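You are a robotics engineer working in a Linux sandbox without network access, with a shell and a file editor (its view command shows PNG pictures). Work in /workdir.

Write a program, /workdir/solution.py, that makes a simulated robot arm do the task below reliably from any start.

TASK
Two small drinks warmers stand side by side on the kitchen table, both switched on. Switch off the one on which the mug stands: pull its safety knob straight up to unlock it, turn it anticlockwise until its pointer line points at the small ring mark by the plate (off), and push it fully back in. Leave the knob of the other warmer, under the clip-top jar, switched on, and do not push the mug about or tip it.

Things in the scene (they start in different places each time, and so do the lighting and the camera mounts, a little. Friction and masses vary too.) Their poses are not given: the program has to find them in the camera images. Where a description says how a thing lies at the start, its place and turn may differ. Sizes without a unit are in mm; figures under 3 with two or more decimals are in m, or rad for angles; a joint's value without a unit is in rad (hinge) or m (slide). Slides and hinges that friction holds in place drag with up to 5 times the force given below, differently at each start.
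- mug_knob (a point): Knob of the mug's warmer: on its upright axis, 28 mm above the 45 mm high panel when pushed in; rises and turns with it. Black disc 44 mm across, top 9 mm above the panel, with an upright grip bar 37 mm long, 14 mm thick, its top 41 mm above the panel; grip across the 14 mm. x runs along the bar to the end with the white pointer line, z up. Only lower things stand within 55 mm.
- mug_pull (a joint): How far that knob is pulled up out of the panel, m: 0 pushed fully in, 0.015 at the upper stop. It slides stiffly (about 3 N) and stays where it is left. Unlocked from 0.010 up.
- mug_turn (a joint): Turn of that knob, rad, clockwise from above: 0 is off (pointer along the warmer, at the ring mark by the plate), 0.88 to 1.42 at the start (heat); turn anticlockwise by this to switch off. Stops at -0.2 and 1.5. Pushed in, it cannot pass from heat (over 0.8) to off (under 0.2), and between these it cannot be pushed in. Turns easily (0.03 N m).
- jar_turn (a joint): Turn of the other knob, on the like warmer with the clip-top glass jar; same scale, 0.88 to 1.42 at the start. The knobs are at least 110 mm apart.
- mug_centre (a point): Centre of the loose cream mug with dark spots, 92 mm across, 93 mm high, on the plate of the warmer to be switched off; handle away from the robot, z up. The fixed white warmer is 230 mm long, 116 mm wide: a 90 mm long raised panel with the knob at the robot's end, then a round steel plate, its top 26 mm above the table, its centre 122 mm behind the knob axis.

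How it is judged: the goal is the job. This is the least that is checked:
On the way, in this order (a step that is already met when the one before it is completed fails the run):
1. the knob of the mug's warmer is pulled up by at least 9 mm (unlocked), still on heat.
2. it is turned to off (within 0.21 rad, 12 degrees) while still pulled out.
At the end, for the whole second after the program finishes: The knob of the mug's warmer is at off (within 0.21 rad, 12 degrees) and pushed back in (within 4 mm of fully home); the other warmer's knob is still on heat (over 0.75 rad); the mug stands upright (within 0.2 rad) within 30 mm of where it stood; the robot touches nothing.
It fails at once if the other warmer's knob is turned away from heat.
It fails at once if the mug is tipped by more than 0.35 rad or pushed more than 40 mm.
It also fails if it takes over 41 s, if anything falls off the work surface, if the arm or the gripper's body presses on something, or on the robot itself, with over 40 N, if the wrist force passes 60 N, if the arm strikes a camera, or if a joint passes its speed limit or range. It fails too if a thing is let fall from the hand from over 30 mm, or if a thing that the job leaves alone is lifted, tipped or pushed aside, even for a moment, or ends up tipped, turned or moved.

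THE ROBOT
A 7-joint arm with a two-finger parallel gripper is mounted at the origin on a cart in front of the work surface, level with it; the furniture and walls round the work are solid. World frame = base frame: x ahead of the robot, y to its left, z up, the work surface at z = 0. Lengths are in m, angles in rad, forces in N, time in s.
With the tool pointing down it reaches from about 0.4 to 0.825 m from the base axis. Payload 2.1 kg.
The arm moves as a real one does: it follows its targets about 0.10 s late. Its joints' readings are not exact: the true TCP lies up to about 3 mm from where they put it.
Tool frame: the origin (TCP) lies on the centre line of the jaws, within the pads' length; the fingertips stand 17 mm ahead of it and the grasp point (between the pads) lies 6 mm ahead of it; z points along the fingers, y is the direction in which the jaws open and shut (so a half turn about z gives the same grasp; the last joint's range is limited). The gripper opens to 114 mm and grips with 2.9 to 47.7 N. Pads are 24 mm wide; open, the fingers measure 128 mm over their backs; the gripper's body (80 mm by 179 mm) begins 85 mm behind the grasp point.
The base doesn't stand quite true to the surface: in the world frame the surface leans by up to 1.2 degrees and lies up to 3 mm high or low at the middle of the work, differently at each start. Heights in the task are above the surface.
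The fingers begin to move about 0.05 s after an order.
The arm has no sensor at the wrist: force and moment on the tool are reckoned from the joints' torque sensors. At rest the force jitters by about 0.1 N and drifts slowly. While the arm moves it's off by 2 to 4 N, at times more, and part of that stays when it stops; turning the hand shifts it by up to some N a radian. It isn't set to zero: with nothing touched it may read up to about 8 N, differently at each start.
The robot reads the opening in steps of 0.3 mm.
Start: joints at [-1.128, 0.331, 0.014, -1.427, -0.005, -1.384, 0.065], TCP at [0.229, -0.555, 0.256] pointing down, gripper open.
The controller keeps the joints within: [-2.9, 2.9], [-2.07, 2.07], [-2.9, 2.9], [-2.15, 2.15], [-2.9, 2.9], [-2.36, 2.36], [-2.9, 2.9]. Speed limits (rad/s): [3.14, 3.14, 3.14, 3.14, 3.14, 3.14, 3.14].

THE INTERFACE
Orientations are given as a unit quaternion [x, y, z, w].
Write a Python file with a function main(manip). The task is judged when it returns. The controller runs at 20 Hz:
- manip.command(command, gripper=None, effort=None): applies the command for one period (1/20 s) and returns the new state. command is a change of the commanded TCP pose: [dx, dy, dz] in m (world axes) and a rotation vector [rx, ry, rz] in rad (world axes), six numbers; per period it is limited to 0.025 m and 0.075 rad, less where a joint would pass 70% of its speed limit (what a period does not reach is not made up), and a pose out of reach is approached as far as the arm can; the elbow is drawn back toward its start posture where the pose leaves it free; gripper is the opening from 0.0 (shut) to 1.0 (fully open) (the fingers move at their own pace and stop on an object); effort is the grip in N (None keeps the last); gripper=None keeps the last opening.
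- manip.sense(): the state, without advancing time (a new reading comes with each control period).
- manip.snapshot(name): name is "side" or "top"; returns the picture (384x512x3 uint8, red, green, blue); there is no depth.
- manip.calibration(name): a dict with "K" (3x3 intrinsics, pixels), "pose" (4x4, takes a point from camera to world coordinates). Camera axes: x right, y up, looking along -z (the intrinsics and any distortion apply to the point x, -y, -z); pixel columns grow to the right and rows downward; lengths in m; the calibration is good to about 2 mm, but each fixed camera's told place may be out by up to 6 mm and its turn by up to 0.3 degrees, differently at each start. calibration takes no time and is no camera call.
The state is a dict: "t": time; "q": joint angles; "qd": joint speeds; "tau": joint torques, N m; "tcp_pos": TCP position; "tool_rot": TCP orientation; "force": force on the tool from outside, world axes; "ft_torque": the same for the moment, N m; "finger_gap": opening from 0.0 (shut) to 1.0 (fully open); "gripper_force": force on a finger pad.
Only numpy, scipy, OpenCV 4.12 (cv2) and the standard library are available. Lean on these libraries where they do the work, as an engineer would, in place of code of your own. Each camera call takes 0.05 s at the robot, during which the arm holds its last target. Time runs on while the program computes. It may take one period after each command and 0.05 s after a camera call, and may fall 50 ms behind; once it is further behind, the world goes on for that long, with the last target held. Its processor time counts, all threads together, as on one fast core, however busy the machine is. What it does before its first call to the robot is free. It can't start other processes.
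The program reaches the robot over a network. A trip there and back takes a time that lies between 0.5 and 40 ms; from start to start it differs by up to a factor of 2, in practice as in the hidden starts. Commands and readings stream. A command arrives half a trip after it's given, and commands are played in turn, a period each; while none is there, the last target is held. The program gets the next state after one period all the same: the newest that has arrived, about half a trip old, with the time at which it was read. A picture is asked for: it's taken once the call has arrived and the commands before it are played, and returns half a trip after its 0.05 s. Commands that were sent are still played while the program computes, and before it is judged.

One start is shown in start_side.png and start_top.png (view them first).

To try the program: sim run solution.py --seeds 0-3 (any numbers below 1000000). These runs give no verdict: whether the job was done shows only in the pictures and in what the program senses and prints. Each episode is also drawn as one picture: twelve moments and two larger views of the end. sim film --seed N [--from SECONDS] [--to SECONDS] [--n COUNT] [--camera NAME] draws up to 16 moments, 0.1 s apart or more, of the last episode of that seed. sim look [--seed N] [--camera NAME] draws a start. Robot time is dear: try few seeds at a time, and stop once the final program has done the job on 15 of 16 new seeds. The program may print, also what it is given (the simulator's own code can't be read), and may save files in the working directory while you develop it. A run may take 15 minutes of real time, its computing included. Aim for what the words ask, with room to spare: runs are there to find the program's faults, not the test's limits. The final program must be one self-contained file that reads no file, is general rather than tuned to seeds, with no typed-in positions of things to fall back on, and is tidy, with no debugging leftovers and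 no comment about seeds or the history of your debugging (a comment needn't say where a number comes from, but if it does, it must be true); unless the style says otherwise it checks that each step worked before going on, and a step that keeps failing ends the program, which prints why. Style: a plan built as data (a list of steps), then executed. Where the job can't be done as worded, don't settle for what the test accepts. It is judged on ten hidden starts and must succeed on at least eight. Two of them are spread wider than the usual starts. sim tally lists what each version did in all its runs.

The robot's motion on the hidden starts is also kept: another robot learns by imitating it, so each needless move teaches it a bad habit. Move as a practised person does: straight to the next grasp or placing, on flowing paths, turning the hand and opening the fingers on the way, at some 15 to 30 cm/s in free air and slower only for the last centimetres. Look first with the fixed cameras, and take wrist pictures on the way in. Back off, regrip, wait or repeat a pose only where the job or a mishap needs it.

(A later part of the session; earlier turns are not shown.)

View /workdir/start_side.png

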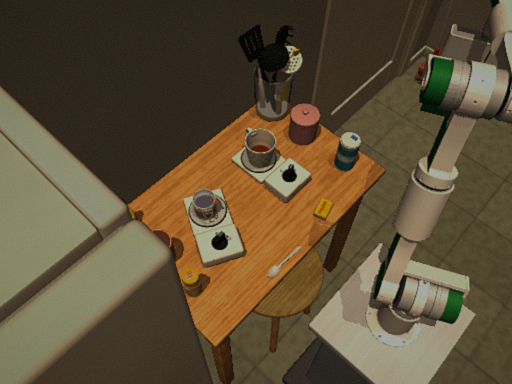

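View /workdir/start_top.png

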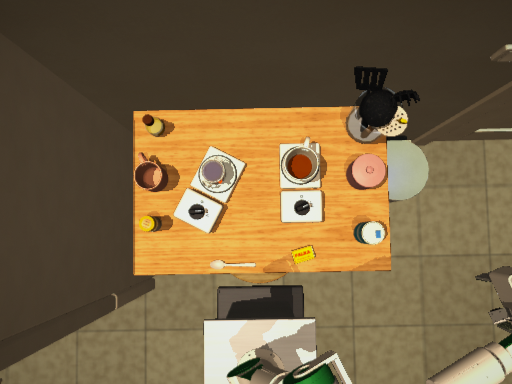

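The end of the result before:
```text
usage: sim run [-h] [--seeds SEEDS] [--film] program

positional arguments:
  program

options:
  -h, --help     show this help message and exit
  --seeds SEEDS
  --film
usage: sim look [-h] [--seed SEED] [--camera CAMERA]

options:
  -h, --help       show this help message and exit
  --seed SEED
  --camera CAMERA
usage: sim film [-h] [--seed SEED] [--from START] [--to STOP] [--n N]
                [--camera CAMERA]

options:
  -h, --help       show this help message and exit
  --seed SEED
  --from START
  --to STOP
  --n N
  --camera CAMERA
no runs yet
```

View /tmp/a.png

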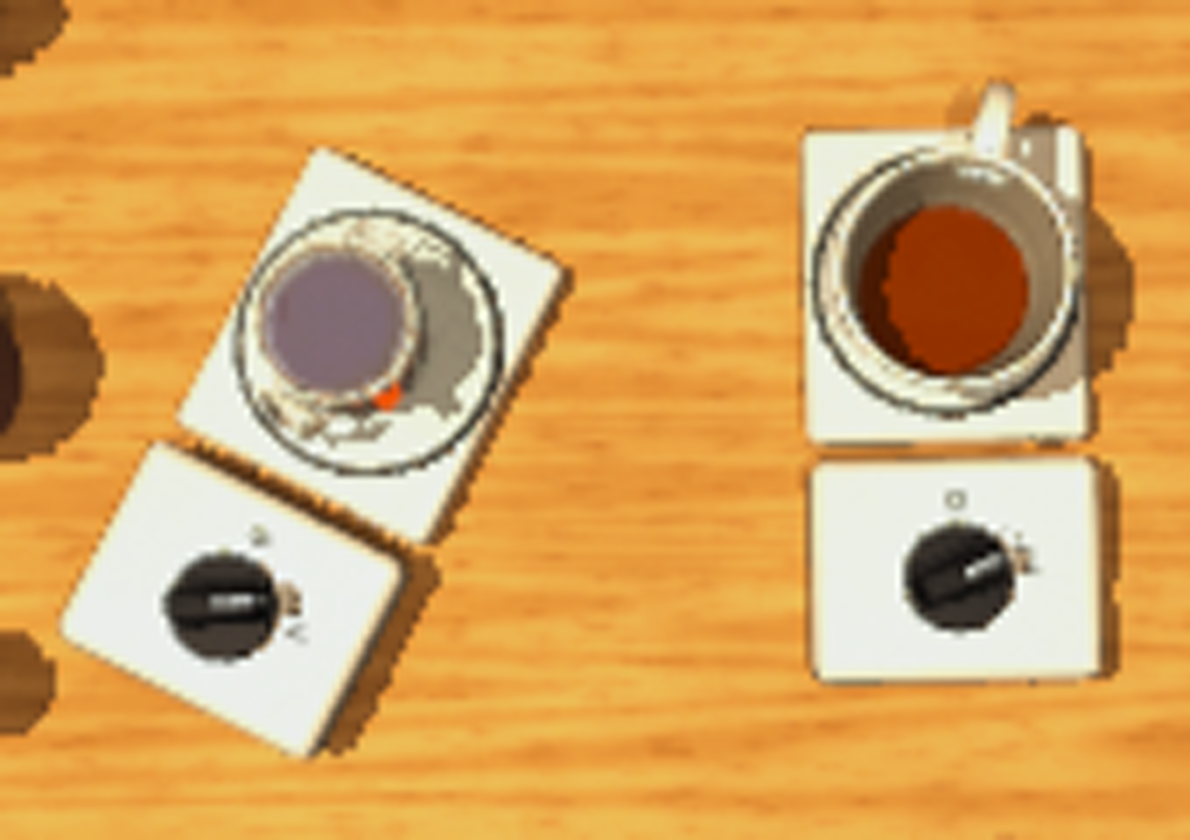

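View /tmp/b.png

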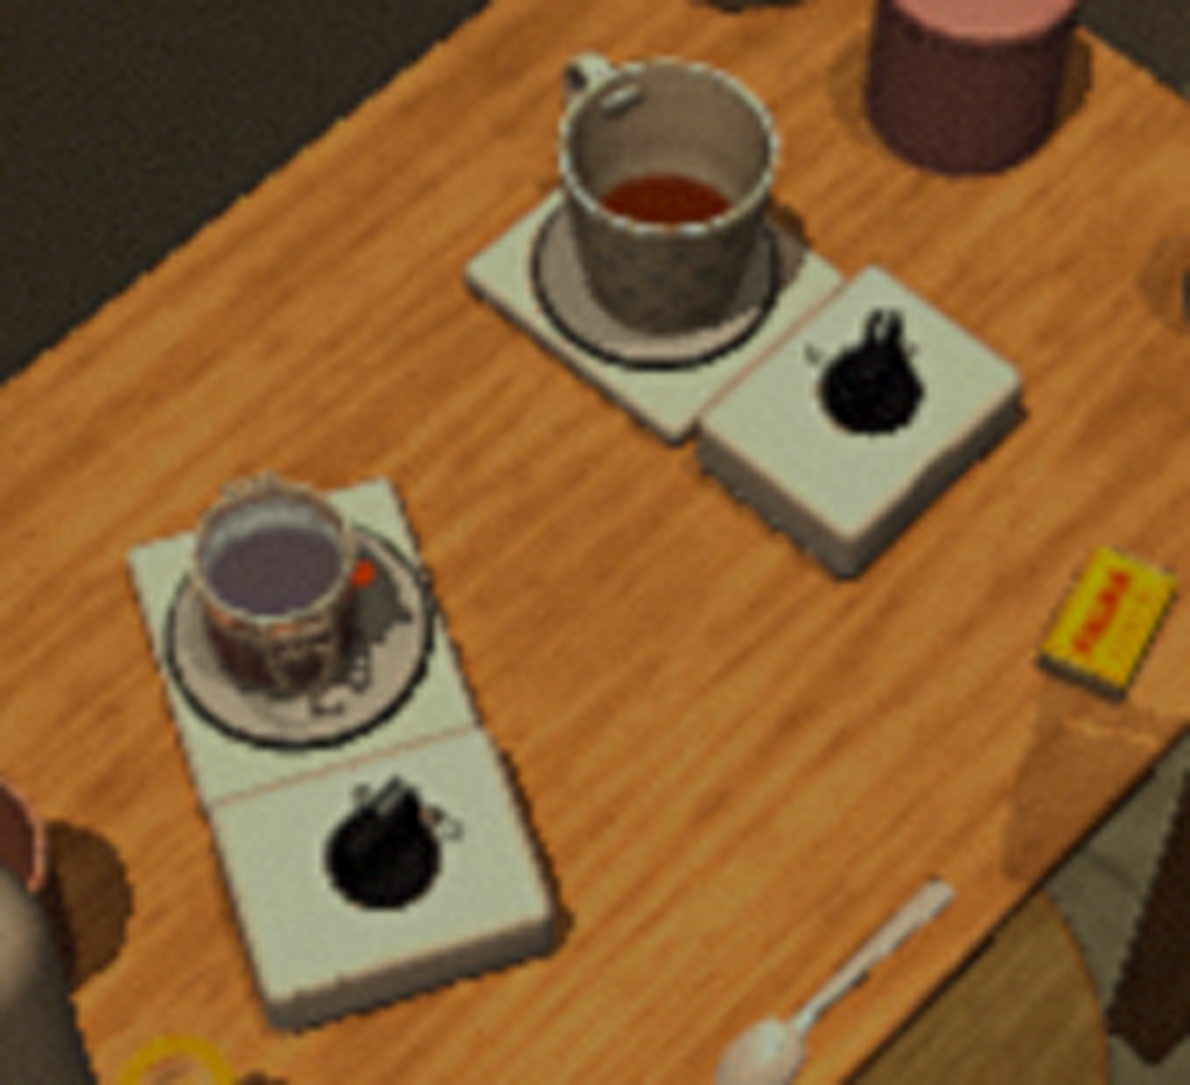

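```bash
cd /workdir; mkdir -p data; cat > cap.py <<'E'
import numpy as np, pickle, time, os
def main(manip):
    d={n:(manip.snapshot(n),manip.calibration(n)) for n in('top','side')}
    d['state']=manip.sense()
    print({n:d[n][1] for n in('top','side')}); print(d['state'])
    import hashlib
    pickle.dump(d,open('data/cap_%s.pkl'%hashlib.md5(d['top'][1]['pose'].tobytes() if hasattr(d['top'][1]['pose'],'tobytes') else str(d['top'][1]['pose']).encode()).hexdigest()[:6],'wb'))
E
time sim run cap.py --seeds 0-1; ls data pics; time sim look --seed 2; ls pics
```

```text
seed 0: ran (1.42 s)
  peaks (forces smoothed over 0.04 s; joint_speed as a share of its limit): {'wrist_N': 0.22, 'joint_speed': 0.0}
  printed:
    {'top': {'K': array([[494.10066193,   0.        , 256.62288091],
           [  0.        , 494.10066193, 194.69582555],
           [  0.        ,   0.        ,   1.        ]]), 'pose': array([[ 0.00267288,  0.99646602, -0.08395435,  0.40745464],
           [-0.9999522 ,  0.00187373, -0.0095962 , -0.00870428],
           [-0.00940498,  0.08397599,  0.99642339,  1.40841108],
           [ 0.        ,  0.        ,  0.        ,  1.        ]])}, 'side': {'K': array([[473.43430913,   0.        , 253.75930852],
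           [  0.        , 473.43430913, 183.74875972],
           [  0.        ,   0.        ,   1.        ]]), 'pose': array([[-0.7403404 ,  0.55106042, -0.38500455, -0.01276472],
           [-0.67204492, -0.62024003,  0.40454658,  0.51039835],
           [-0.01586562,  0.55824253,  0.82952611,  1.19476572],
           [ 0.        ,  0.        ,  0.        ,  1.        ]])}}
    {'t': 0.1167, 'q': array([-1.12657737e+00,  3.34775570e-01,  1.72963158e-02, -1.43151012e+00,
           -4.92788625e-07, -1.38035320e+00,  6.61488190e-02]), 'qd': array([ 0.00538472,  0.00162046,  0.00052829, -0.00118135,  0.00273443,
            0.00086935, -0.00158595]), 'tau': array([ -1.65183698, -20.82478137,  -2.3667847 ,  11.49509285,
            -1.14385438,   0.11786054,   0.07317435]), 'tcp_pos': array([ 0.23268701, -0.55260902,  0.25086583]), 'tool_rot': array([ 8.31941588e-01, -5.54850315e-01, -7.50215273e-04, -3.70919432e-03]), 'force': array([ 2.28049647,  1.24825827, -3.15522094]), 'ft_torque': array([ 0.1925988 , -0.22875509,  0.04350925]), 'gripper_force': 0.0, 'finger_gap': 1.0000176149374669}
seed 1: ran (1.42 s)
  peaks (forces smoothed over 0.04 s; joint_speed as a share of its limit): {'wrist_N': 0.44, 'joint_speed': 0.01}
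  printed:
    {'top': {'K': array([[494.10066193,   0.        , 256.62288091],
           [  0.        , 494.10066193, 194.69582555],
           [  0.        ,   0.        ,   1.        ]]), 'pose': array([[-0.01918307,  0.99888209, -0.04320393,  0.42995712],
           [-0.99979233, -0.01886745,  0.00770127, -0.00218189],
           [ 0.00687751,  0.04334269,  0.99903659,  1.40243832],
           [ 0.        ,  0.        ,  0.        ,  1.        ]])}, 'side': {'K': array([[473.43430913,   0.        , 253.75930852],
           [  0.        , 473.43430913, 183.74875972],
           [  0.        ,   0.        ,   1.        ]]), 'pose': array([[-0.75618586,  0.55291008, -0.34996197,  0.02450164],
           [-0.65428021, -0.63069032,  0.41730938,  0.52998566],
           [ 0.01001693,  0.54453665,  0.83867723,  1.21666674],
           [ 0.        ,  0.        ,  0.        ,  1.        ]])}}
    {'t': 0.1167, 'q': array([-1.12909184e+00,  3.34736328e-01,  1.70909704e-02, -1.43147449e+00,
           -3.75183378e-04, -1.38340844e+00,  6.25376764e-02]), 'qd': array([-0.00837757,  0.00157608,  0.00036503, -0.00023834, -0.00368252,
           -0.01011821, -0.00657144]), 'tau': array([  1.57204211, -19.9789355 ,   0.24998154,   9.80473858,
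            -0.09373441,  -0.63476481,  -0.04144116]), 'tcp_pos': array([ 0.23064992, -0.55240567,  0.25093037]), 'tool_rot': array([ 0.8322105 , -0.55443924, -0.0021375 , -0.00427033]), 'force': array([-0.21341505, -3.37018516, -0.63680402]), 'ft_torque': array([-0.05954791,  0.00943903, -0.05842676]), 'gripper_force': 0.0, 'finger_gap': 1.0000176149374669}
2 run
data:
cap_2925af.pkl
cap_2fe26c.pkl

pics:
picture: /workdir/pics/look_1.png
look_1.png

real	0m5.878s
user	0m0.019s
sys	0m0.009s

real	0m2.296s
user	0m0.021s
sys	0m0.008s
```

```bash
cd /workdir; cat > cap.py <<'E'
import numpy as np, pickle, glob
def main(manip):
    d={n:(manip.snapshot(n),manip.calibration(n)) for n in('top','side')}
    d['state']=manip.sense()
    import hashlib
    h=hashlib.md5(d['top'][1]['pose'].tobytes()).hexdigest()[:6]
    print(h)
    pickle.dump(d,open('data/cap_%s.pkl'%h,'wb'))
E
sim run cap.py --seeds 2-15 | grep -v -e peaks -e printed | paste - - 
cat > sheet.py <<'E'
import pickle,glob,cv2,numpy as np,os
fs=sorted(glob.glob('data/cap_*.pkl'))
for n,(a,b,c,d) in dict(top=(80,290,110,400),side=(80,320,110,400)).items():
    T=[]
    for f in fs[:16]:
        im=cv2.resize(pickle.load(open(f,'rb'))[n][0][a:b,c:d,::-1],None,fx=1.7,fy=1.7,interpolation=cv2.INTER_CUBIC)
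        cv2.putText(im,f[9:15],(5,15),0,.5,(0,255,0));T.append(im)
    cv2.imwrite(f'/tmp/{n}.png',np.vstack([np.hstack(T[i:i+4]) for i in range(0,16,4)]))
E
python sheet.py
```

View /tmp/top.png

View /tmp/side.png

```text
seed 2: ran (1.41 s)	    9925b2
seed 3: ran (1.41 s)	    4db5bf
seed 4: ran (1.42 s)	    1ffb2c
seed 5: ran (1.42 s)	    58f6d7
seed 6: ran (1.42 s)	    7ceed7
seed 7: ran (1.42 s)	    f2aaaf
seed 8: ran (1.42 s)	    1e18af
seed 9: ran (1.41 s)	    44b3a7
seed 10: ran (1.42 s)	    68171f
seed 11: ran (1.41 s)	    2cb20a
seed 12: ran (1.42 s)	    f4f880
seed 13: ran (1.42 s)	    c94ab4
seed 14: ran (1.42 s)	    4d030f
seed 15: ran (1.42 s)	    07fd27
14 run
```

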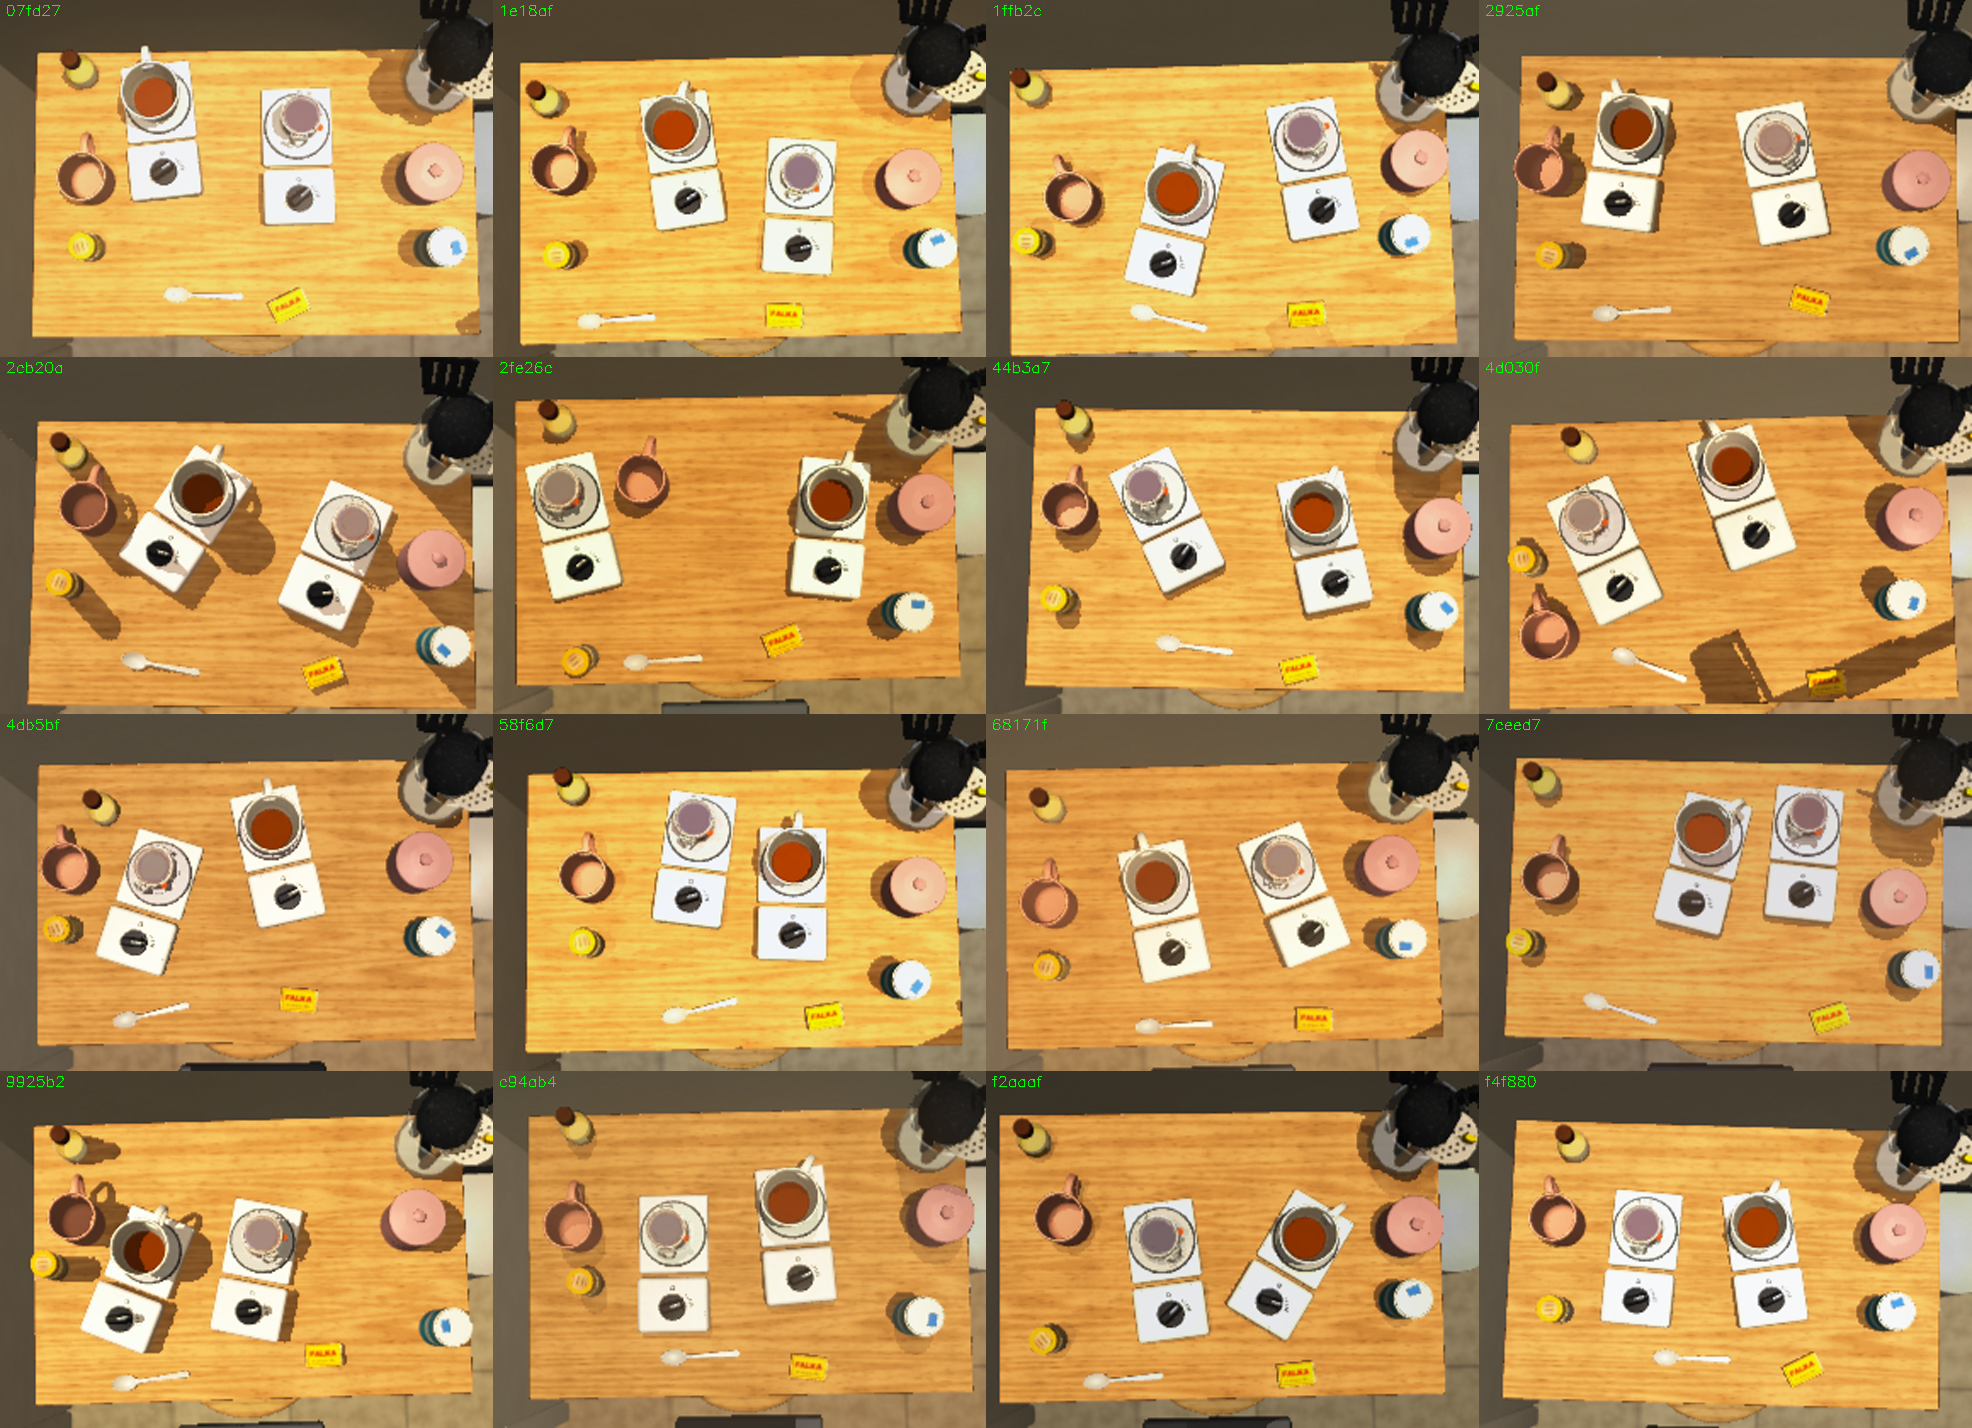

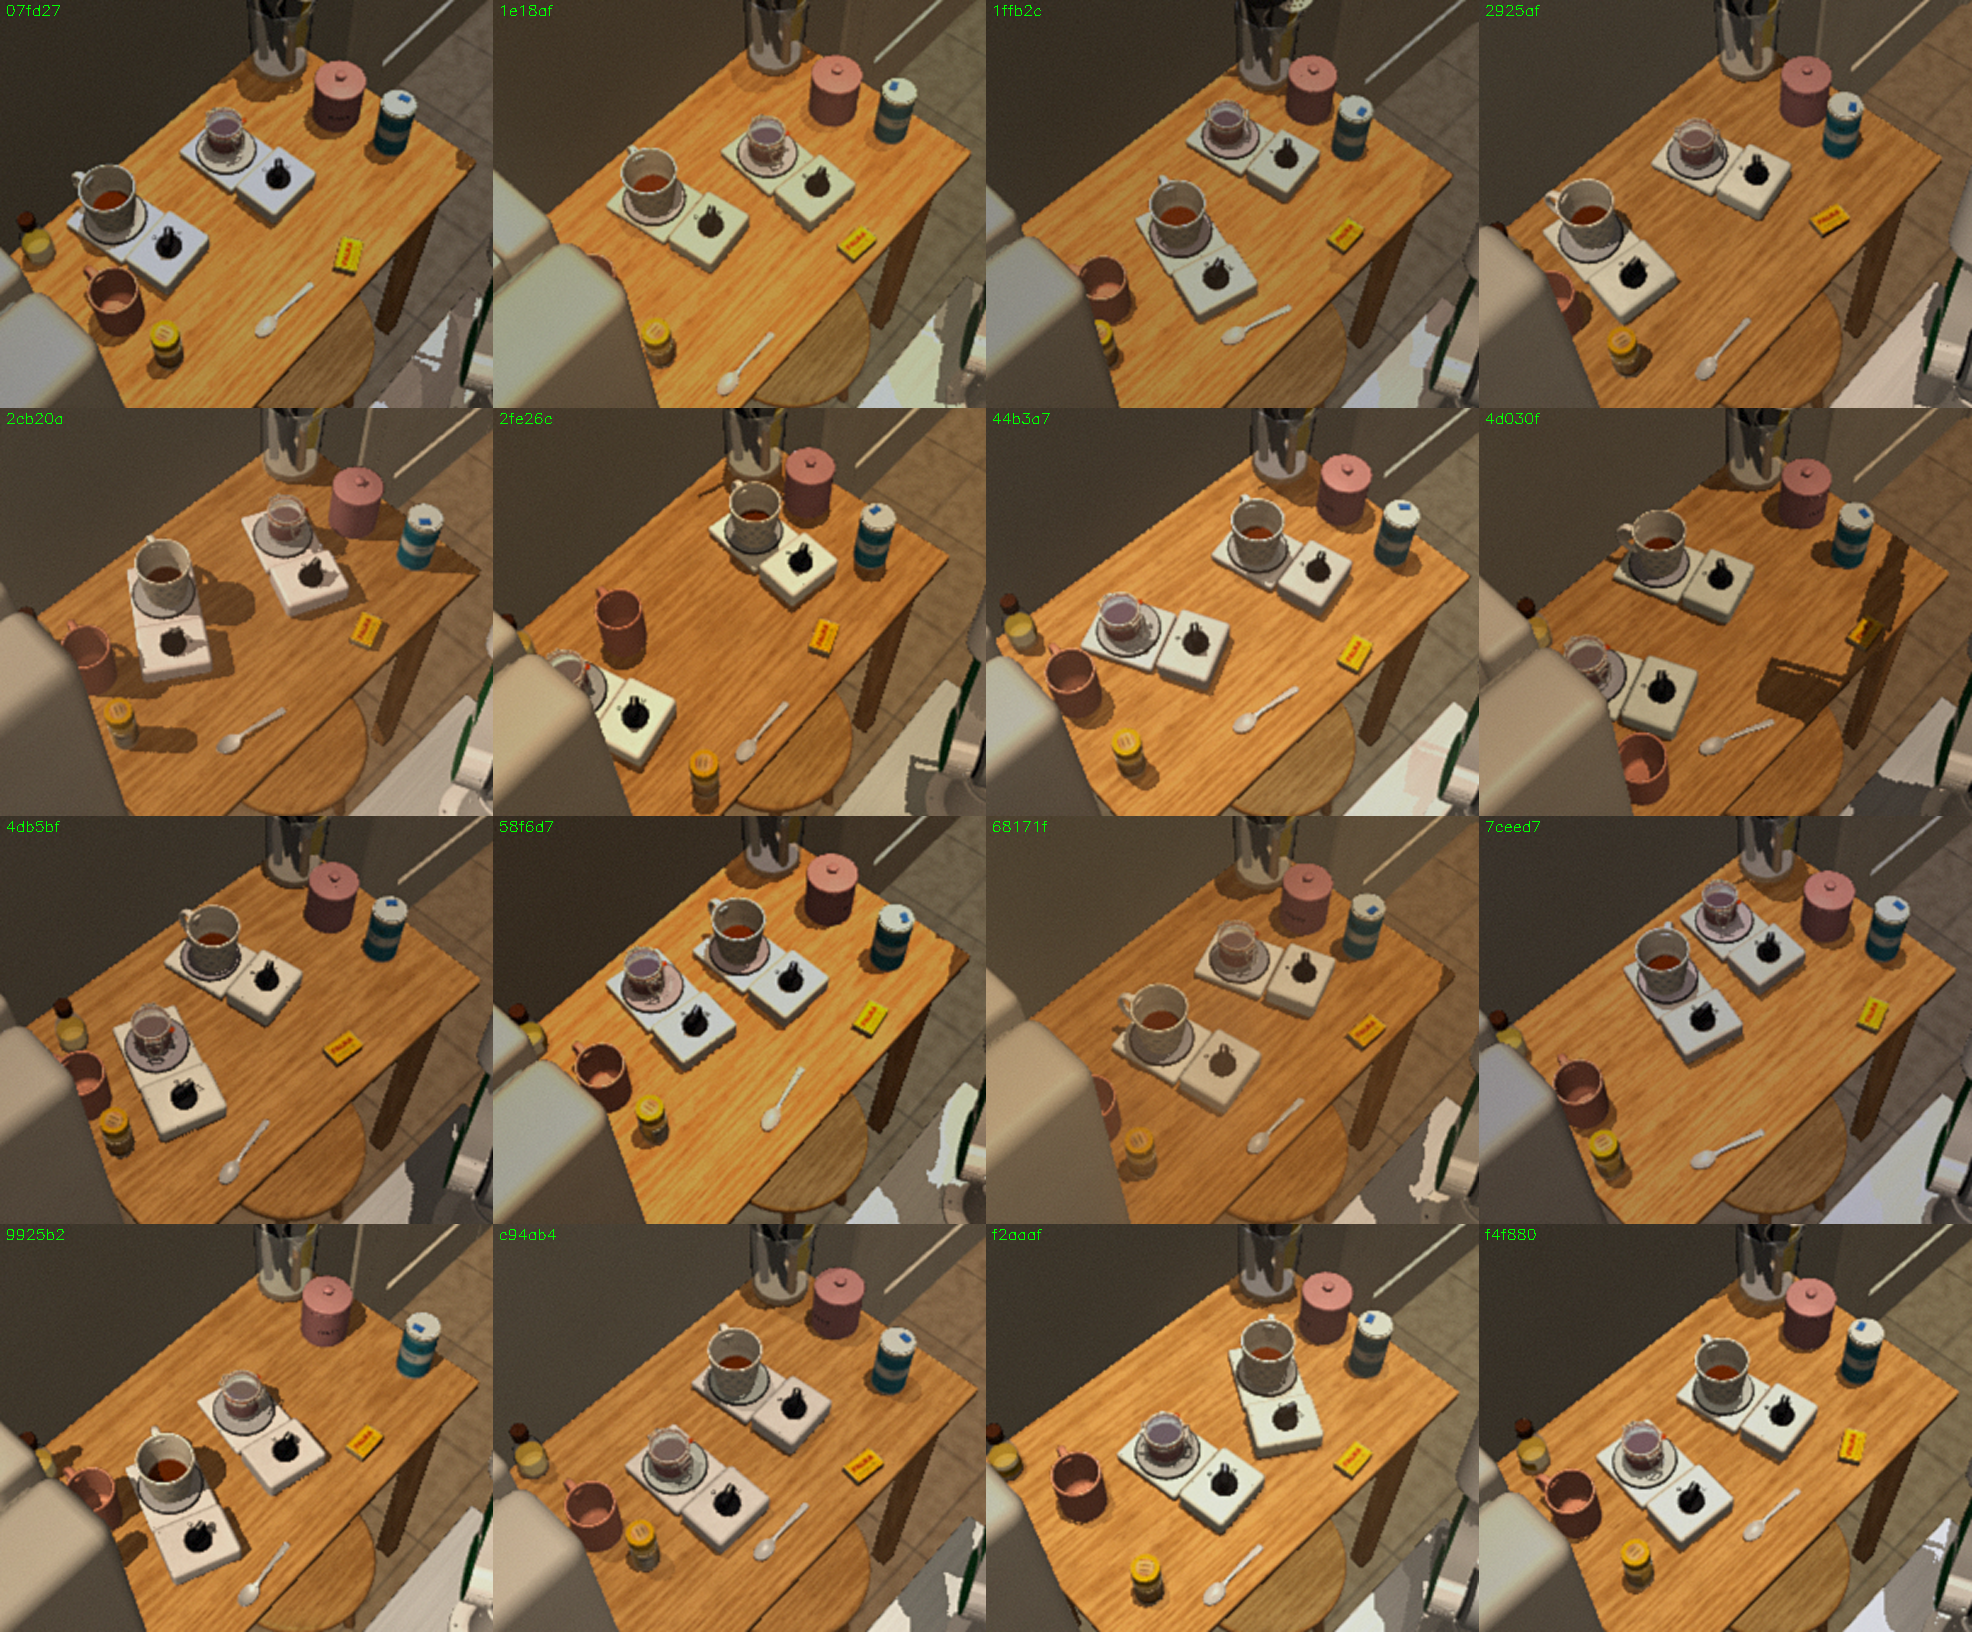

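```bash
cd /workdir; cat > percep.py <<'E'
from dataclasses import dataclass

import cv2
import numpy as np
from scipy.ndimage import map_coordinates
from scipy.optimize import minimize
from scipy.spatial.transform import Rotation

# Warmer, in its own frame: origin on the knob axis at table level, x toward the plate.
PANEL_Z, PANEL_HALF_LENGTH, HALF_WIDTH = 0.045, 0.045, 0.058
BASE_Z, BASE_END, PLATE_X = 0.022, 0.185, 0.122
DISC_Z, DISC_RADIUS = 0.054, 0.022
BAR_Z, BAR_LENGTH, BAR_THICKNESS = 0.086, 0.037, 0.014
DRINK_Z = 0.07
HEAT_RANGE = (0.88, 1.42)


class StepFailed(Exception):
    """A step did not have the effect it should have."""


def placed(points, origin, yaw):
    """Points of a frame that is turned by yaw about z and stands at origin, in the world."""
    c, s = np.cos(yaw), np.sin(yaw)
    return np.asarray(points) @ np.array([[c, s, 0], [-s, c, 0], [0, 0, 1]]) + origin


def circle(radius, z, count=32):
    a = np.linspace(0, 2 * np.pi, count, endpoint=False)
    return np.column_stack([radius * np.cos(a), radius * np.sin(a), np.full(count, z)])


class View:
    """A picture together with the geometry of the camera that took it."""

    def __init__(self, picture, calibration):
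        pose = np.asarray(calibration["pose"])
        self.centre = pose[:3, 3]
        self.matrix = np.asarray(calibration["K"]) @ np.diag([1, -1, -1]) @ pose[:3, :3].T
        rgb = picture.astype(np.float32)
        self.grey = rgb.mean(axis=2)
        self.peak = rgb.max(axis=2)
        self.paleness = (rgb.min(axis=2) + 1) / (self.peak + 1)

    def project(self, points):
        p = (np.asarray(points) - self.centre) @ self.matrix.T
        return p[..., :2] / p[..., 2:]

    def ray(self, pixel):
        d = np.linalg.solve(self.matrix, [*pixel, 1.0])
        return d / np.linalg.norm(d)

    def on_level(self, pixel, z):
        d = self.ray(pixel)
        return self.centre + d * (z - self.centre[2]) / d[2]

    def sample(self, channel, points):
        return map_coordinates(channel, self.project(points).T[::-1], order=1, mode="nearest")


@dataclass
class Warmer:
    origin: np.ndarray
    yaw: float
    outline_contrast: float


def knob_candidates(top):
    """Places of dark, knob-sized spots that have something pale and bright all round them."""
    background = cv2.morphologyEx(top.peak, cv2.MORPH_CLOSE, np.ones((27, 27), np.uint8))
    dark = (top.peak < 0.5 * background).astype(np.uint8)
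    dark = cv2.morphologyEx(dark, cv2.MORPH_CLOSE, np.ones((3, 3), np.uint8))
    dark = cv2.morphologyEx(dark, cv2.MORPH_OPEN, cv2.getStructuringElement(cv2.MORPH_ELLIPSE, (7, 7)))
    _, _, stats, centres = cv2.connectedComponentsWithStats(dark)
    for area, pixel in zip(stats[1:, cv2.CC_STAT_AREA], centres[1:]):
        origin = top.on_level(pixel, DISC_Z) * [1, 1, 0]
        expected = cv2.contourArea(top.project(circle(DISC_RADIUS, DISC_Z) + origin).astype(np.float32))
        surround = circle(0.037, PANEL_Z) + origin
        if (0.5 < area / expected < 2.2 and np.median(top.sample(top.paleness, surround)) > 0.6
                and np.median(top.sample(top.peak, surround)) > 100):
            yield origin


def outline(margin):
    """Points along the warmer's upper edges, moved outward by margin."""
    w = HALF_WIDTH + margin
    along_panel = np.linspace(-0.038, 0.038, 14)
    along_base = np.linspace(0.058, BASE_END - 0.007, 20)
    across = np.linspace(-0.05, 0.05, 16)
    return np.array([(x, y, PANEL_Z) for x in along_panel for y in (-w, w)]
                    + [(x, y, BASE_Z) for x in along_base for y in (-w, w)]
                    + [(-PANEL_HALF_LENGTH - margin, y, PANEL_Z) for y in across]
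                    + [(BASE_END + margin, y, BASE_Z) for y in across])


def fit_warmer(top, origin):
    """Lay the warmer's outline on the border between white plastic and wood."""
    inside = np.vstack([outline(-0.002), outline(-0.004)])
    outside = np.vstack([outline(0.002), outline(0.004)])

    def cost(p):
        at = [p[0], p[1], 0]
        return np.mean(top.sample(top.paleness, placed(outside, at, p[2]))
                       - top.sample(top.paleness, placed(inside, at, p[2])))

    start = min((np.array([*origin[:2], yaw]) for yaw in np.arange(-1.4, 1.4, 0.04)), key=cost)
    simplex = np.vstack([start, start + np.diag([0.003, 0.003, 0.03])])
    fit = minimize(cost, start, method="Nelder-Mead",
                   options={"initial_simplex": simplex, "xatol": 5e-4, "fatol": 1e-3})
    return Warmer(np.array([*fit.x[:2], 0]), fit.x[2], -fit.fun)


def drink_colourfulness(top, warmer):
    """High for the tea in the open mug, low for the greyish lid of the jar."""
    spot = np.vstack([circle(r, DRINK_Z) for r in (0.006, 0.012, 0.018)]) + [PLATE_X, 0, 0]
    return 1 - np.median(top.sample(top.paleness, placed(spot, warmer.origin, warmer.yaw)))


def match_knob(view, origin, bar_yaw, reach):
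    """Match a drawing of the knob within reach pixels: (score, pixel of the disc's centre)."""
    zoom, half = 4, 11
    centre = view.project(origin + [0, 0, DISC_Z])
    disc = np.vstack([circle(DISC_RADIUS, PANEL_Z), circle(DISC_RADIUS, DISC_Z)])
    bar = [(x * BAR_LENGTH / 2, y * BAR_THICKNESS / 2, z)
           for x in (-1, 1) for y in (-1, 1) for z in (DISC_Z, BAR_Z)]
    pointer = [(x, y, BAR_Z) for x in (0.001, BAR_LENGTH / 2 - 0.001) for y in (-0.0015, 0.0015)]
    drawing = np.full((2 * half * zoom + 1,) * 2, 255, np.uint8)
    for shape, shade in ((disc, 0), (bar, 0), (pointer, 200)):
        pixels = (view.project(placed(shape, origin, bar_yaw)) - centre + half) * zoom
        cv2.fillConvexPoly(drawing, cv2.convexHull(np.int32(pixels * 16)), shade, cv2.LINE_8, 4)
    drawing = cv2.GaussianBlur(drawing.astype(np.float32), (0, 0), 0.5 * zoom)
    radius = half + reach
    to_crop = np.column_stack([zoom * np.eye(2), zoom * (radius - centre)])
    crop = cv2.warpAffine(view.grey, to_crop, (2 * radius * zoom + 1,) * 2)
    _, score, _, corner = cv2.minMaxLoc(cv2.matchTemplate(crop, drawing, cv2.TM_CCOEFF_NORMED))
    return score, centre + np.array(corner) / zoom - reach


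def pointer_yaw(top, origin, yaws):
    """The one of yaws along which the top of the grip bar shows the white line."""
    line = [(x, 0, BAR_Z) for x in np.linspace(0.004, 0.013, 8)]
    return max(yaws, key=lambda yaw: top.sample(top.grey, placed(line, origin, yaw)).mean())
E
cat > t1.py <<'E'
import pickle,glob,time
from percep import *
T=[];D=[]
for f in sorted(glob.glob('data/cap_*.pkl')):
    d=pickle.load(open(f,'rb'));t0=time.time()
    top,side=View(*d['top']),View(*d['side'])
    ws=[fit_warmer(top,o) for o in knob_candidates(top)]
    print(f[9:15],len(ws),round(time.time()-t0,3))
    for w in ws:
        turns=np.arange(.7,1.6,.04)
        r=[match_knob(top,w.origin,w.yaw-t,3) for t in turns]
        i=np.argmax([x[0] for x in r]); o=top.on_level(r[i][1],DISC_Z)*[1,1,0]
        t2=w.yaw-pointer_yaw(top,o,w.yaw-turns)
        s,px=match_knob(side,o,w.yaw-turns[i],8); o2=side.on_level(px,DISC_Z)*[1,1,0]
        print('   ',o[:2].round(3),'yaw %.2f c %.2f drink %.2f turn %.2f %.2f sc %.2f %.2f'%(w.yaw,w.outline_contrast,drink_colourfulness(top,w),turns[i],t2,r[i][0],s),((o-w.origin)[:2]*1e3).round(1),((o2-o)[:2]*1e3).round(1))
        if drink_colourfulness(top,w)>.55:
            ims=[]
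            for v,n,oo in((top,'top',o),(side,'side',o2)):
                c=v.project(oo+[0,0,DISC_Z]);Z=6
                M=np.column_stack([Z*np.eye(2),Z*(20-c)])
                im=cv2.warpAffine(d[n][0][...,::-1].copy(),M,(240,240),flags=cv2.INTER_CUBIC)
                for p in np.vstack([v.project(placed(outline(0),oo,w.yaw)),v.project(circle(DISC_RADIUS,DISC_Z,12)+oo),v.project(placed([(x,0,BAR_Z) for x in(-.018,0,.018)],oo,w.yaw-turns[i]))]):
                    cv2.circle(im,tuple(np.int32((p-c+20)*Z)),1,(0,255,0),-1)
                ims.append(im)
            T.append(np.hstack(ims))
cv2.imwrite('/tmp/a.png',np.vstack([np.hstack(T[i:i+4]) for i in range(0,16,4)]))
E
python t1.py
```

View /tmp/a.png

```text
07fd27 7 0.1
    [ 0.688 -0.31 ] yaw -0.76 c 0.05 drink 0.21 turn 0.70 1.58 sc 0.39 0.49 [-2.8 -4. ] [25.8 -4.8]
    [ 0.651 -0.407] yaw 0.60 c 0.02 drink 0.20 turn 1.14 0.70 sc 0.45 0.37 [ 4.1 -8.2] [-10.6 -18.1]
    [0.547 0.139] yaw 0.12 c 0.42 drink 0.84 turn 1.10 1.06 sc 0.98 0.96 [-2.1  0.7] [-4.3 -0.7]
    [ 0.502 -0.08 ] yaw 0.02 c 0.45 drink 0.24 turn 0.94 0.94 sc 0.98 0.96 [-2.  0.] [-5.   1.3]
    [ 0.181 -0.068] yaw 0.31 c 0.04 drink 0.65 turn 1.22 1.58 sc 0.56 0.29 [-3.9 -7.9] [-20.1  -7.5]
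    [0.035 0.039] yaw -1.13 c 0.03 drink 0.02 turn 1.58 0.70 sc 0.28 0.51 [ 2.6 -7.9] [-19.4  -5.2]
    [ 0.006 -0.074] yaw -0.14 c 0.02 drink 0.20 turn 0.74 1.42 sc 0.22 0.31 [-7.7  6.6] [  2.3 -25.9]
1e18af 8 0.1
    [ 0.652 -0.422] yaw 0.45 c 0.03 drink 0.14 turn 1.54 1.18 sc 0.44 0.37 [-0.2 -8.5] [  5.7 -35.6]
    [0.509 0.071] yaw 0.13 c 0.41 drink 0.99 turn 1.14 1.10 sc 0.97 0.96 [-1.4  0. ] [-0.3 -6.8]
    [ 0.426 -0.107] yaw -0.09 c 0.41 drink 0.20 turn 1.22 1.22 sc 0.98 0.95 [-1.4 -0.6] [ 0.6 -8.8]
    [0.18  0.064] yaw -1.43 c 0.06 drink 0.23 turn 0.74 1.58 sc 0.51 0.37 [-1.4 -3.4] [-16.6  13.7]
    [ 0.129 -0.697] yaw -1.34 c 0.01 drink 0.29 turn 1.46 0.70 sc 0.25 0.38 [ 7.7 -8.8] [ 3.5 25.3]
    [ 0.022 -0.137] yaw 1.00 c 0.02 drink 0.25 turn 0.90 1.58 sc 0.09 0.38 [-7.8  2.3] [-11.8   6.2]
    [0.039 0.017] yaw -1.48 c 0.05 drink 0.04 turn 1.54 1.58 sc 0.44 0.56 [-8.1 -7.9] [-17.1  -5.2]
    [ 0.029 -0.225] yaw 1.17 c 0.03 drink 0.04 turn 1.10 1.34 sc 0.46 0.47 [ 5.7 -5.7] [ 8.  28.1]
1ffb2c 4 0.07
    [ 0.499 -0.155] yaw 0.14 c 0.42 drink 0.23 turn 0.98 0.94 sc 0.97 0.95 [-1.4 -1.3] [ 5.9 -2. ]
    [0.421 0.103] yaw -0.26 c 0.39 drink 0.99 turn 0.98 0.94 sc 0.98 0.95 [-1.3  1.4] [ 3.7 -2.8]
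    [ 0.113 -0.698] yaw 0.02 c 0.05 drink 0.16 turn 0.74 1.18 sc 0.38 0.35 [-2.6  2.2] [-21.4  -2.8]
    [0.026 0.015] yaw 0.88 c 0.01 drink 0.03 turn 1.14 1.26 sc 0.34 0.66 [-7.   3.6] [-6.5 12.2]
2925af 6 0.086
    [ 0.645 -0.352] yaw -0.19 c 0.03 drink 0.05 turn 1.14 1.58 sc 0.70 0.44 [-2.1 -6.9] [-17.5  18.4]
    [0.509 0.184] yaw -0.12 c 0.41 drink 0.98 turn 1.30 1.38 sc 0.97 0.94 [-2.8  1.3] [-9.   3.1]
    [ 0.491 -0.097] yaw 0.19 c 0.44 drink 0.32 turn 0.94 0.94 sc 0.98 0.95 [-2.1 -2. ] [-9.2  7.2]
    [0.045 0.018] yaw -1.15 c 0.02 drink 0.21 turn 1.58 0.70 sc 0.38 0.64 [ 5.2 -8. ] [-0.4 11.5]
    [ 0.022 -0.124] yaw 1.12 c 0.03 drink 0.22 turn 0.98 0.70 sc 0.10 0.37 [-7.8  6. ] [-3.5 18.9]
    [ 0.014 -0.193] yaw 0.40 c 0.04 drink 0.21 turn 0.74 0.70 sc 0.38 0.40 [-5.2 -3.9] [-15.3  -0.3]
2cb20a 4 0.068
    [ 0.646 -0.398] yaw 0.57 c 0.04 drink 0.07 turn 1.58 0.70 sc 0.36 0.37 [-8.5  5. ] [-26.5  24.7]
    [0.519 0.14 ] yaw -0.56 c 0.40 drink 0.95 turn 1.22 1.22 sc 0.95 0.92 [-1.4  2.7] [14.5  3.7]
    [ 0.456 -0.119] yaw -0.41 c 0.46 drink 0.30 turn 1.06 1.02 sc 0.95 0.91 [-2.  -0.7] [16.3  2.8]
    [0.034 0.007] yaw -1.27 c 0.03 drink 0.14 turn 1.42 1.58 sc 0.17 0.34 [-7.6 -0.7] [-8.2 20. ]
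2fe26c 4 0.07
    [0.469 0.249] yaw 0.23 c 0.43 drink 0.34 turn 1.10 1.02 sc 0.97 0.95 [-1.3  2.1] [  3.6 -10.1]
    [ 0.457 -0.148] yaw -0.13 c 0.40 drink 0.99 turn 1.14 1.06 sc 0.98 0.94 [-1.4 -0.7] [  3.4 -11.5]
    [ 0.024 -0.136] yaw 0.64 c 0.04 drink 0.24 turn 0.70 0.86 sc 0.28 0.41 [ 7.8 -8.3] [28. -6.]
    [-0.012 -0.188] yaw 0.68 c 0.02 drink 0.25 turn 0.78 0.70 sc 0.15 0.48 [-8.1 -7.9] [ -8.2 -11. ]
44b3a7 6 0.085
    [ 0.658 -0.402] yaw 0.56 c 0.03 drink 0.08 turn 1.42 0.70 sc 0.46 0.36 [-8.5 -6.2] [-15.9 -14.2]
    [0.505 0.094] yaw 0.46 c 0.46 drink 0.22 turn 0.94 0.90 sc 0.97 0.96 [-1.4 -0. ] [-12.   9.]
    [ 0.465 -0.154] yaw 0.22 c 0.44 drink 0.99 turn 1.22 1.18 sc 0.98 0.96 [-2.1 -1.4] [-9.   9.7]
    [ 0.143 -0.69 ] yaw 0.25 c 0.02 drink 0.25 turn 0.78 0.70 sc 0.26 0.45 [-7.9 -7.9] [ 13.8 -32.2]
    [0.032 0.034] yaw -1.38 c 0.05 drink 0.07 turn 0.82 1.58 sc 0.58 0.50 [-8.   3.3] [-18.    5.5]
    [-0.001 -0.099] yaw -0.01 c 0.07 drink 0.02 turn 0.70 1.58 sc 0.37 0.26 [ 7.9 -4.7] [-11.9 -17.5]
4d030f 4 0.068
    [ 0.55  -0.047] yaw 0.31 c 0.41 drink 0.98 turn 1.18 1.10 sc 0.98 0.96 [-0.7 -0.7] [ 4.9 -5.2]
    [0.469 0.174] yaw 0.42 c 0.43 drink 0.32 turn 1.26 1.22 sc 0.97 0.96 [-1.3  0.7] [ 3.8 -4.6]
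    [0.035 0.015] yaw -1.33 c 0.04 drink 0.08 turn 1.50 0.70 sc 0.22 0.59 [-7.7 -3.8] [-10.5  12.4]
    [ 0.022 -0.101] yaw -0.00 c 0.05 drink 0.07 turn 0.74 1.58 sc 0.12 0.38 [-7.8 -7.6] [  0.3 -28. ]
4db5bf 6 0.085
    [ 0.521 -0.071] yaw 0.21 c 0.45 drink 0.98 turn 1.34 1.34 sc 0.97 0.94 [-2.1 -1.4] [1.4 2.8]
    [0.448 0.181] yaw -0.31 c 0.44 drink 0.24 turn 1.42 1.38 sc 0.96 0.94 [-2.7  2.8] [1.7 2.9]
    [ 0.127 -0.684] yaw -1.12 c 0.03 drink 0.15 turn 1.58 0.70 sc 0.18 0.34 [-0.7 -8. ] [16.  -6.6]
    [ 0.045 -0.159] yaw 0.76 c 0.03 drink 0.15 turn 0.70 0.70 sc 0.17 0.38 [-7.9  2.9] [ 16.7 -15.6]
    [0.026 0.027] yaw -1.28 c 0.04 drink 0.07 turn 0.74 1.58 sc 0.60 0.41 [-7.9 -0.6] [-6.  -0.1]
    [ 0.067 -0.074] yaw -1.17 c 0.06 drink 0.46 turn 0.70 0.70 sc -0.27 0.43 [ 4.6 -2.8] [ -1.6 -13.6]
58f6d7 5 0.074
    [ 0.649 -0.414] yaw 0.98 c 0.03 drink 0.10 turn 1.46 1.22 sc 0.41 0.38 [-1.6 -8.3] [-10.   -5.8]
    [0.53  0.078] yaw -0.14 c 0.47 drink 0.22 turn 1.18 1.14 sc 0.97 0.94 [-0.7  0.7] [1.6 0.3]
    [ 0.467 -0.092] yaw -0.04 c 0.44 drink 0.99 turn 1.26 1.18 sc 0.98 0.95 [-1.4  0. ] [1.1 1. ]
    [ 0.181 -0.065] yaw 0.06 c 0.02 drink 0.65 turn 1.26 1.58 sc 0.55 0.38 [-2.7 -2. ] [-20.9   2.5]
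    [ 0.031 -0.112] yaw 1.25 c 0.01 drink 0.11 turn 1.50 1.26 sc 0.19 0.42 [-7.9  1.6] [ 8.6 23.9]
68171f 5 0.078
    [ 0.462 -0.152] yaw 0.34 c 0.39 drink 0.31 turn 1.26 1.22 sc 0.98 0.96 [-0.8 -2.1] [-0.9  6.7]
    [0.437 0.078] yaw 0.19 c 0.39 drink 0.85 turn 1.18 1.18 sc 0.98 0.97 [-2.1  0.1] [-0.7  4.7]
    [ 0.104 -0.682] yaw -0.15 c 0.04 drink 0.23 turn 0.90 1.58 sc 0.37 0.31 [7.  7.9] [-8.5 11.2]
    [0.026 0.034] yaw -1.23 c 0.03 drink 0.08 turn 1.38 0.70 sc 0.58 0.50 [-8.   0.2] [-6.6  4. ]
    [ 0.002 -0.099] yaw -0.04 c 0.06 drink 0.06 turn 0.70 0.70 sc 0.09 0.32 [-8.3 -7.9] [ 12.7 -15. ]
7ceed7 3 0.059
    [ 0.529 -0.137] yaw -0.08 c 0.44 drink 0.25 turn 0.82 0.86 sc 0.98 0.96 [-0.7 -0.7] [2.7 2.7]
    [0.51  0.044] yaw -0.22 c 0.39 drink 0.84 turn 1.30 1.34 sc 0.98 0.94 [-1.4  1.4] [4.1 3. ]
    [0.023 0.031] yaw -1.43 c 0.04 drink 0.14 turn 0.90 1.58 sc 0.59 0.50 [-8.2  8. ] [-3.1  3.1]
9925b2 9 0.108
    [ 0.697 -0.316] yaw -0.24 c 0.06 drink 0.08 turn 0.70 0.70 sc 0.38 0.52 [ 6.9 -7.3] [26.9  3.1]
    [ 0.665 -0.431] yaw 0.05 c 0.05 drink 0.09 turn 1.18 0.78 sc 0.48 0.33 [ 6.1 -8. ] [  8.4 -14.2]
    [ 0.645 -0.676] yaw -1.16 c 0.01 drink 0.35 turn 0.70 1.58 sc 0.45 0.26 [-8.7 -4.9] [ 5.5 32.1]
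    [ 0.432 -0.004] yaw -0.22 c 0.45 drink 0.25 turn 1.18 1.14 sc 0.96 0.94 [-2.8 -0.6] [1.5 6.8]
    [0.426 0.208] yaw -0.39 c 0.37 drink 0.99 turn 1.06 1.14 sc 0.96 0.91 [-2.7  1.4] [1.9 4.6]
    [ 0.125 -0.665] yaw -1.14 c 0.03 drink 0.25 turn 0.98 1.58 sc 0.25 0.16 [-7.8  5.3] [-12.6   2. ]
    [ 0.034 -0.176] yaw 1.10 c 0.03 drink 0.19 turn 0.74 0.70 sc 0.56 0.45 [-1.1  8.2] [18.7  8.5]
    [0.031 0.039] yaw -1.30 c 0.04 drink 0.19 turn 0.78 1.58 sc 0.62 0.46 [-7.9  1.6] [-5.4 -1.6]
    [ 0.02 -0.09] yaw 0.01 c 0.05 drink 0.09 turn 0.70 1.58 sc 0.33 0.33 [7.4 7.8] [ 4.3 -6.9]
c94ab4 3 0.064
    [ 0.477 -0.092] yaw 0.07 c 0.39 drink 0.86 turn 1.22 1.22 sc 0.98 0.96 [-2.1 -0.6] [-8.6 -2.3]
    [0.434 0.115] yaw -0.00 c 0.41 drink 0.23 turn 1.26 1.26 sc 0.98 0.95 [-2.   0.7] [-8.3 -3.9]
    [0.034 0.018] yaw -1.35 c 0.03 drink 0.06 turn 0.70 0.82 sc 0.49 0.46 [ 2.6 -0.1] [-17.3   6.1]
f2aaaf 5 0.079
    [ 0.649 -0.671] yaw -1.14 c 0.01 drink 0.33 turn 0.70 1.58 sc 0.45 0.38 [-6.9  8.7] [ 5.9 -3.2]
    [ 0.44  -0.085] yaw -0.55 c 0.44 drink 0.99 turn 1.30 1.34 sc 0.97 0.95 [-2.   0.7] [-2.4  3.6]
    [ 0.44  -0.085] yaw -0.55 c 0.44 drink 0.99 turn 1.30 1.34 sc 0.97 0.95 [-2.   0.7] [-2.4  3.6]
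    [0.422 0.073] yaw 0.12 c 0.47 drink 0.16 turn 0.98 0.98 sc 0.98 0.95 [-3.4  0. ] [-0.1  2. ]
    [ 0.126 -0.1  ] yaw -0.01 c 0.05 drink 0.10 turn 0.86 1.30 sc 0.45 0.42 [ 7.8 -2.8] [-14.5  16.9]
f4f880 6 0.082
    [ 0.641 -0.677] yaw -1.12 c 0.01 drink 0.31 turn 0.70 1.58 sc 0.47 0.30 [-4.6  8.7] [31.6 -7.7]
    [ 0.456 -0.084] yaw 0.15 c 0.46 drink 0.99 turn 1.26 1.26 sc 0.97 0.95 [-3.5 -0.8] [ 1.8 -1.9]
    [0.45  0.138] yaw -0.06 c 0.47 drink 0.23 turn 1.18 1.22 sc 0.97 0.94 [-2.8  2. ] [-1.5 -0.4]
    [ 0.231 -0.097] yaw -1.13 c 0.03 drink 0.59 turn 1.54 1.58 sc 0.58 0.57 [-3.9 -6.3] [13.  -3.4]
    [ 0.056 -0.159] yaw 1.29 c 0.03 drink 0.12 turn 0.70 0.70 sc 0.14 0.37 [-7.9 -0.8] [-10.1 -22.1]
    [0.046 0.022] yaw -1.36 c 0.05 drink 0.01 turn 1.58 0.70 sc 0.38 0.51 [-7.7 -8.3] [-24.8   3.4]
```

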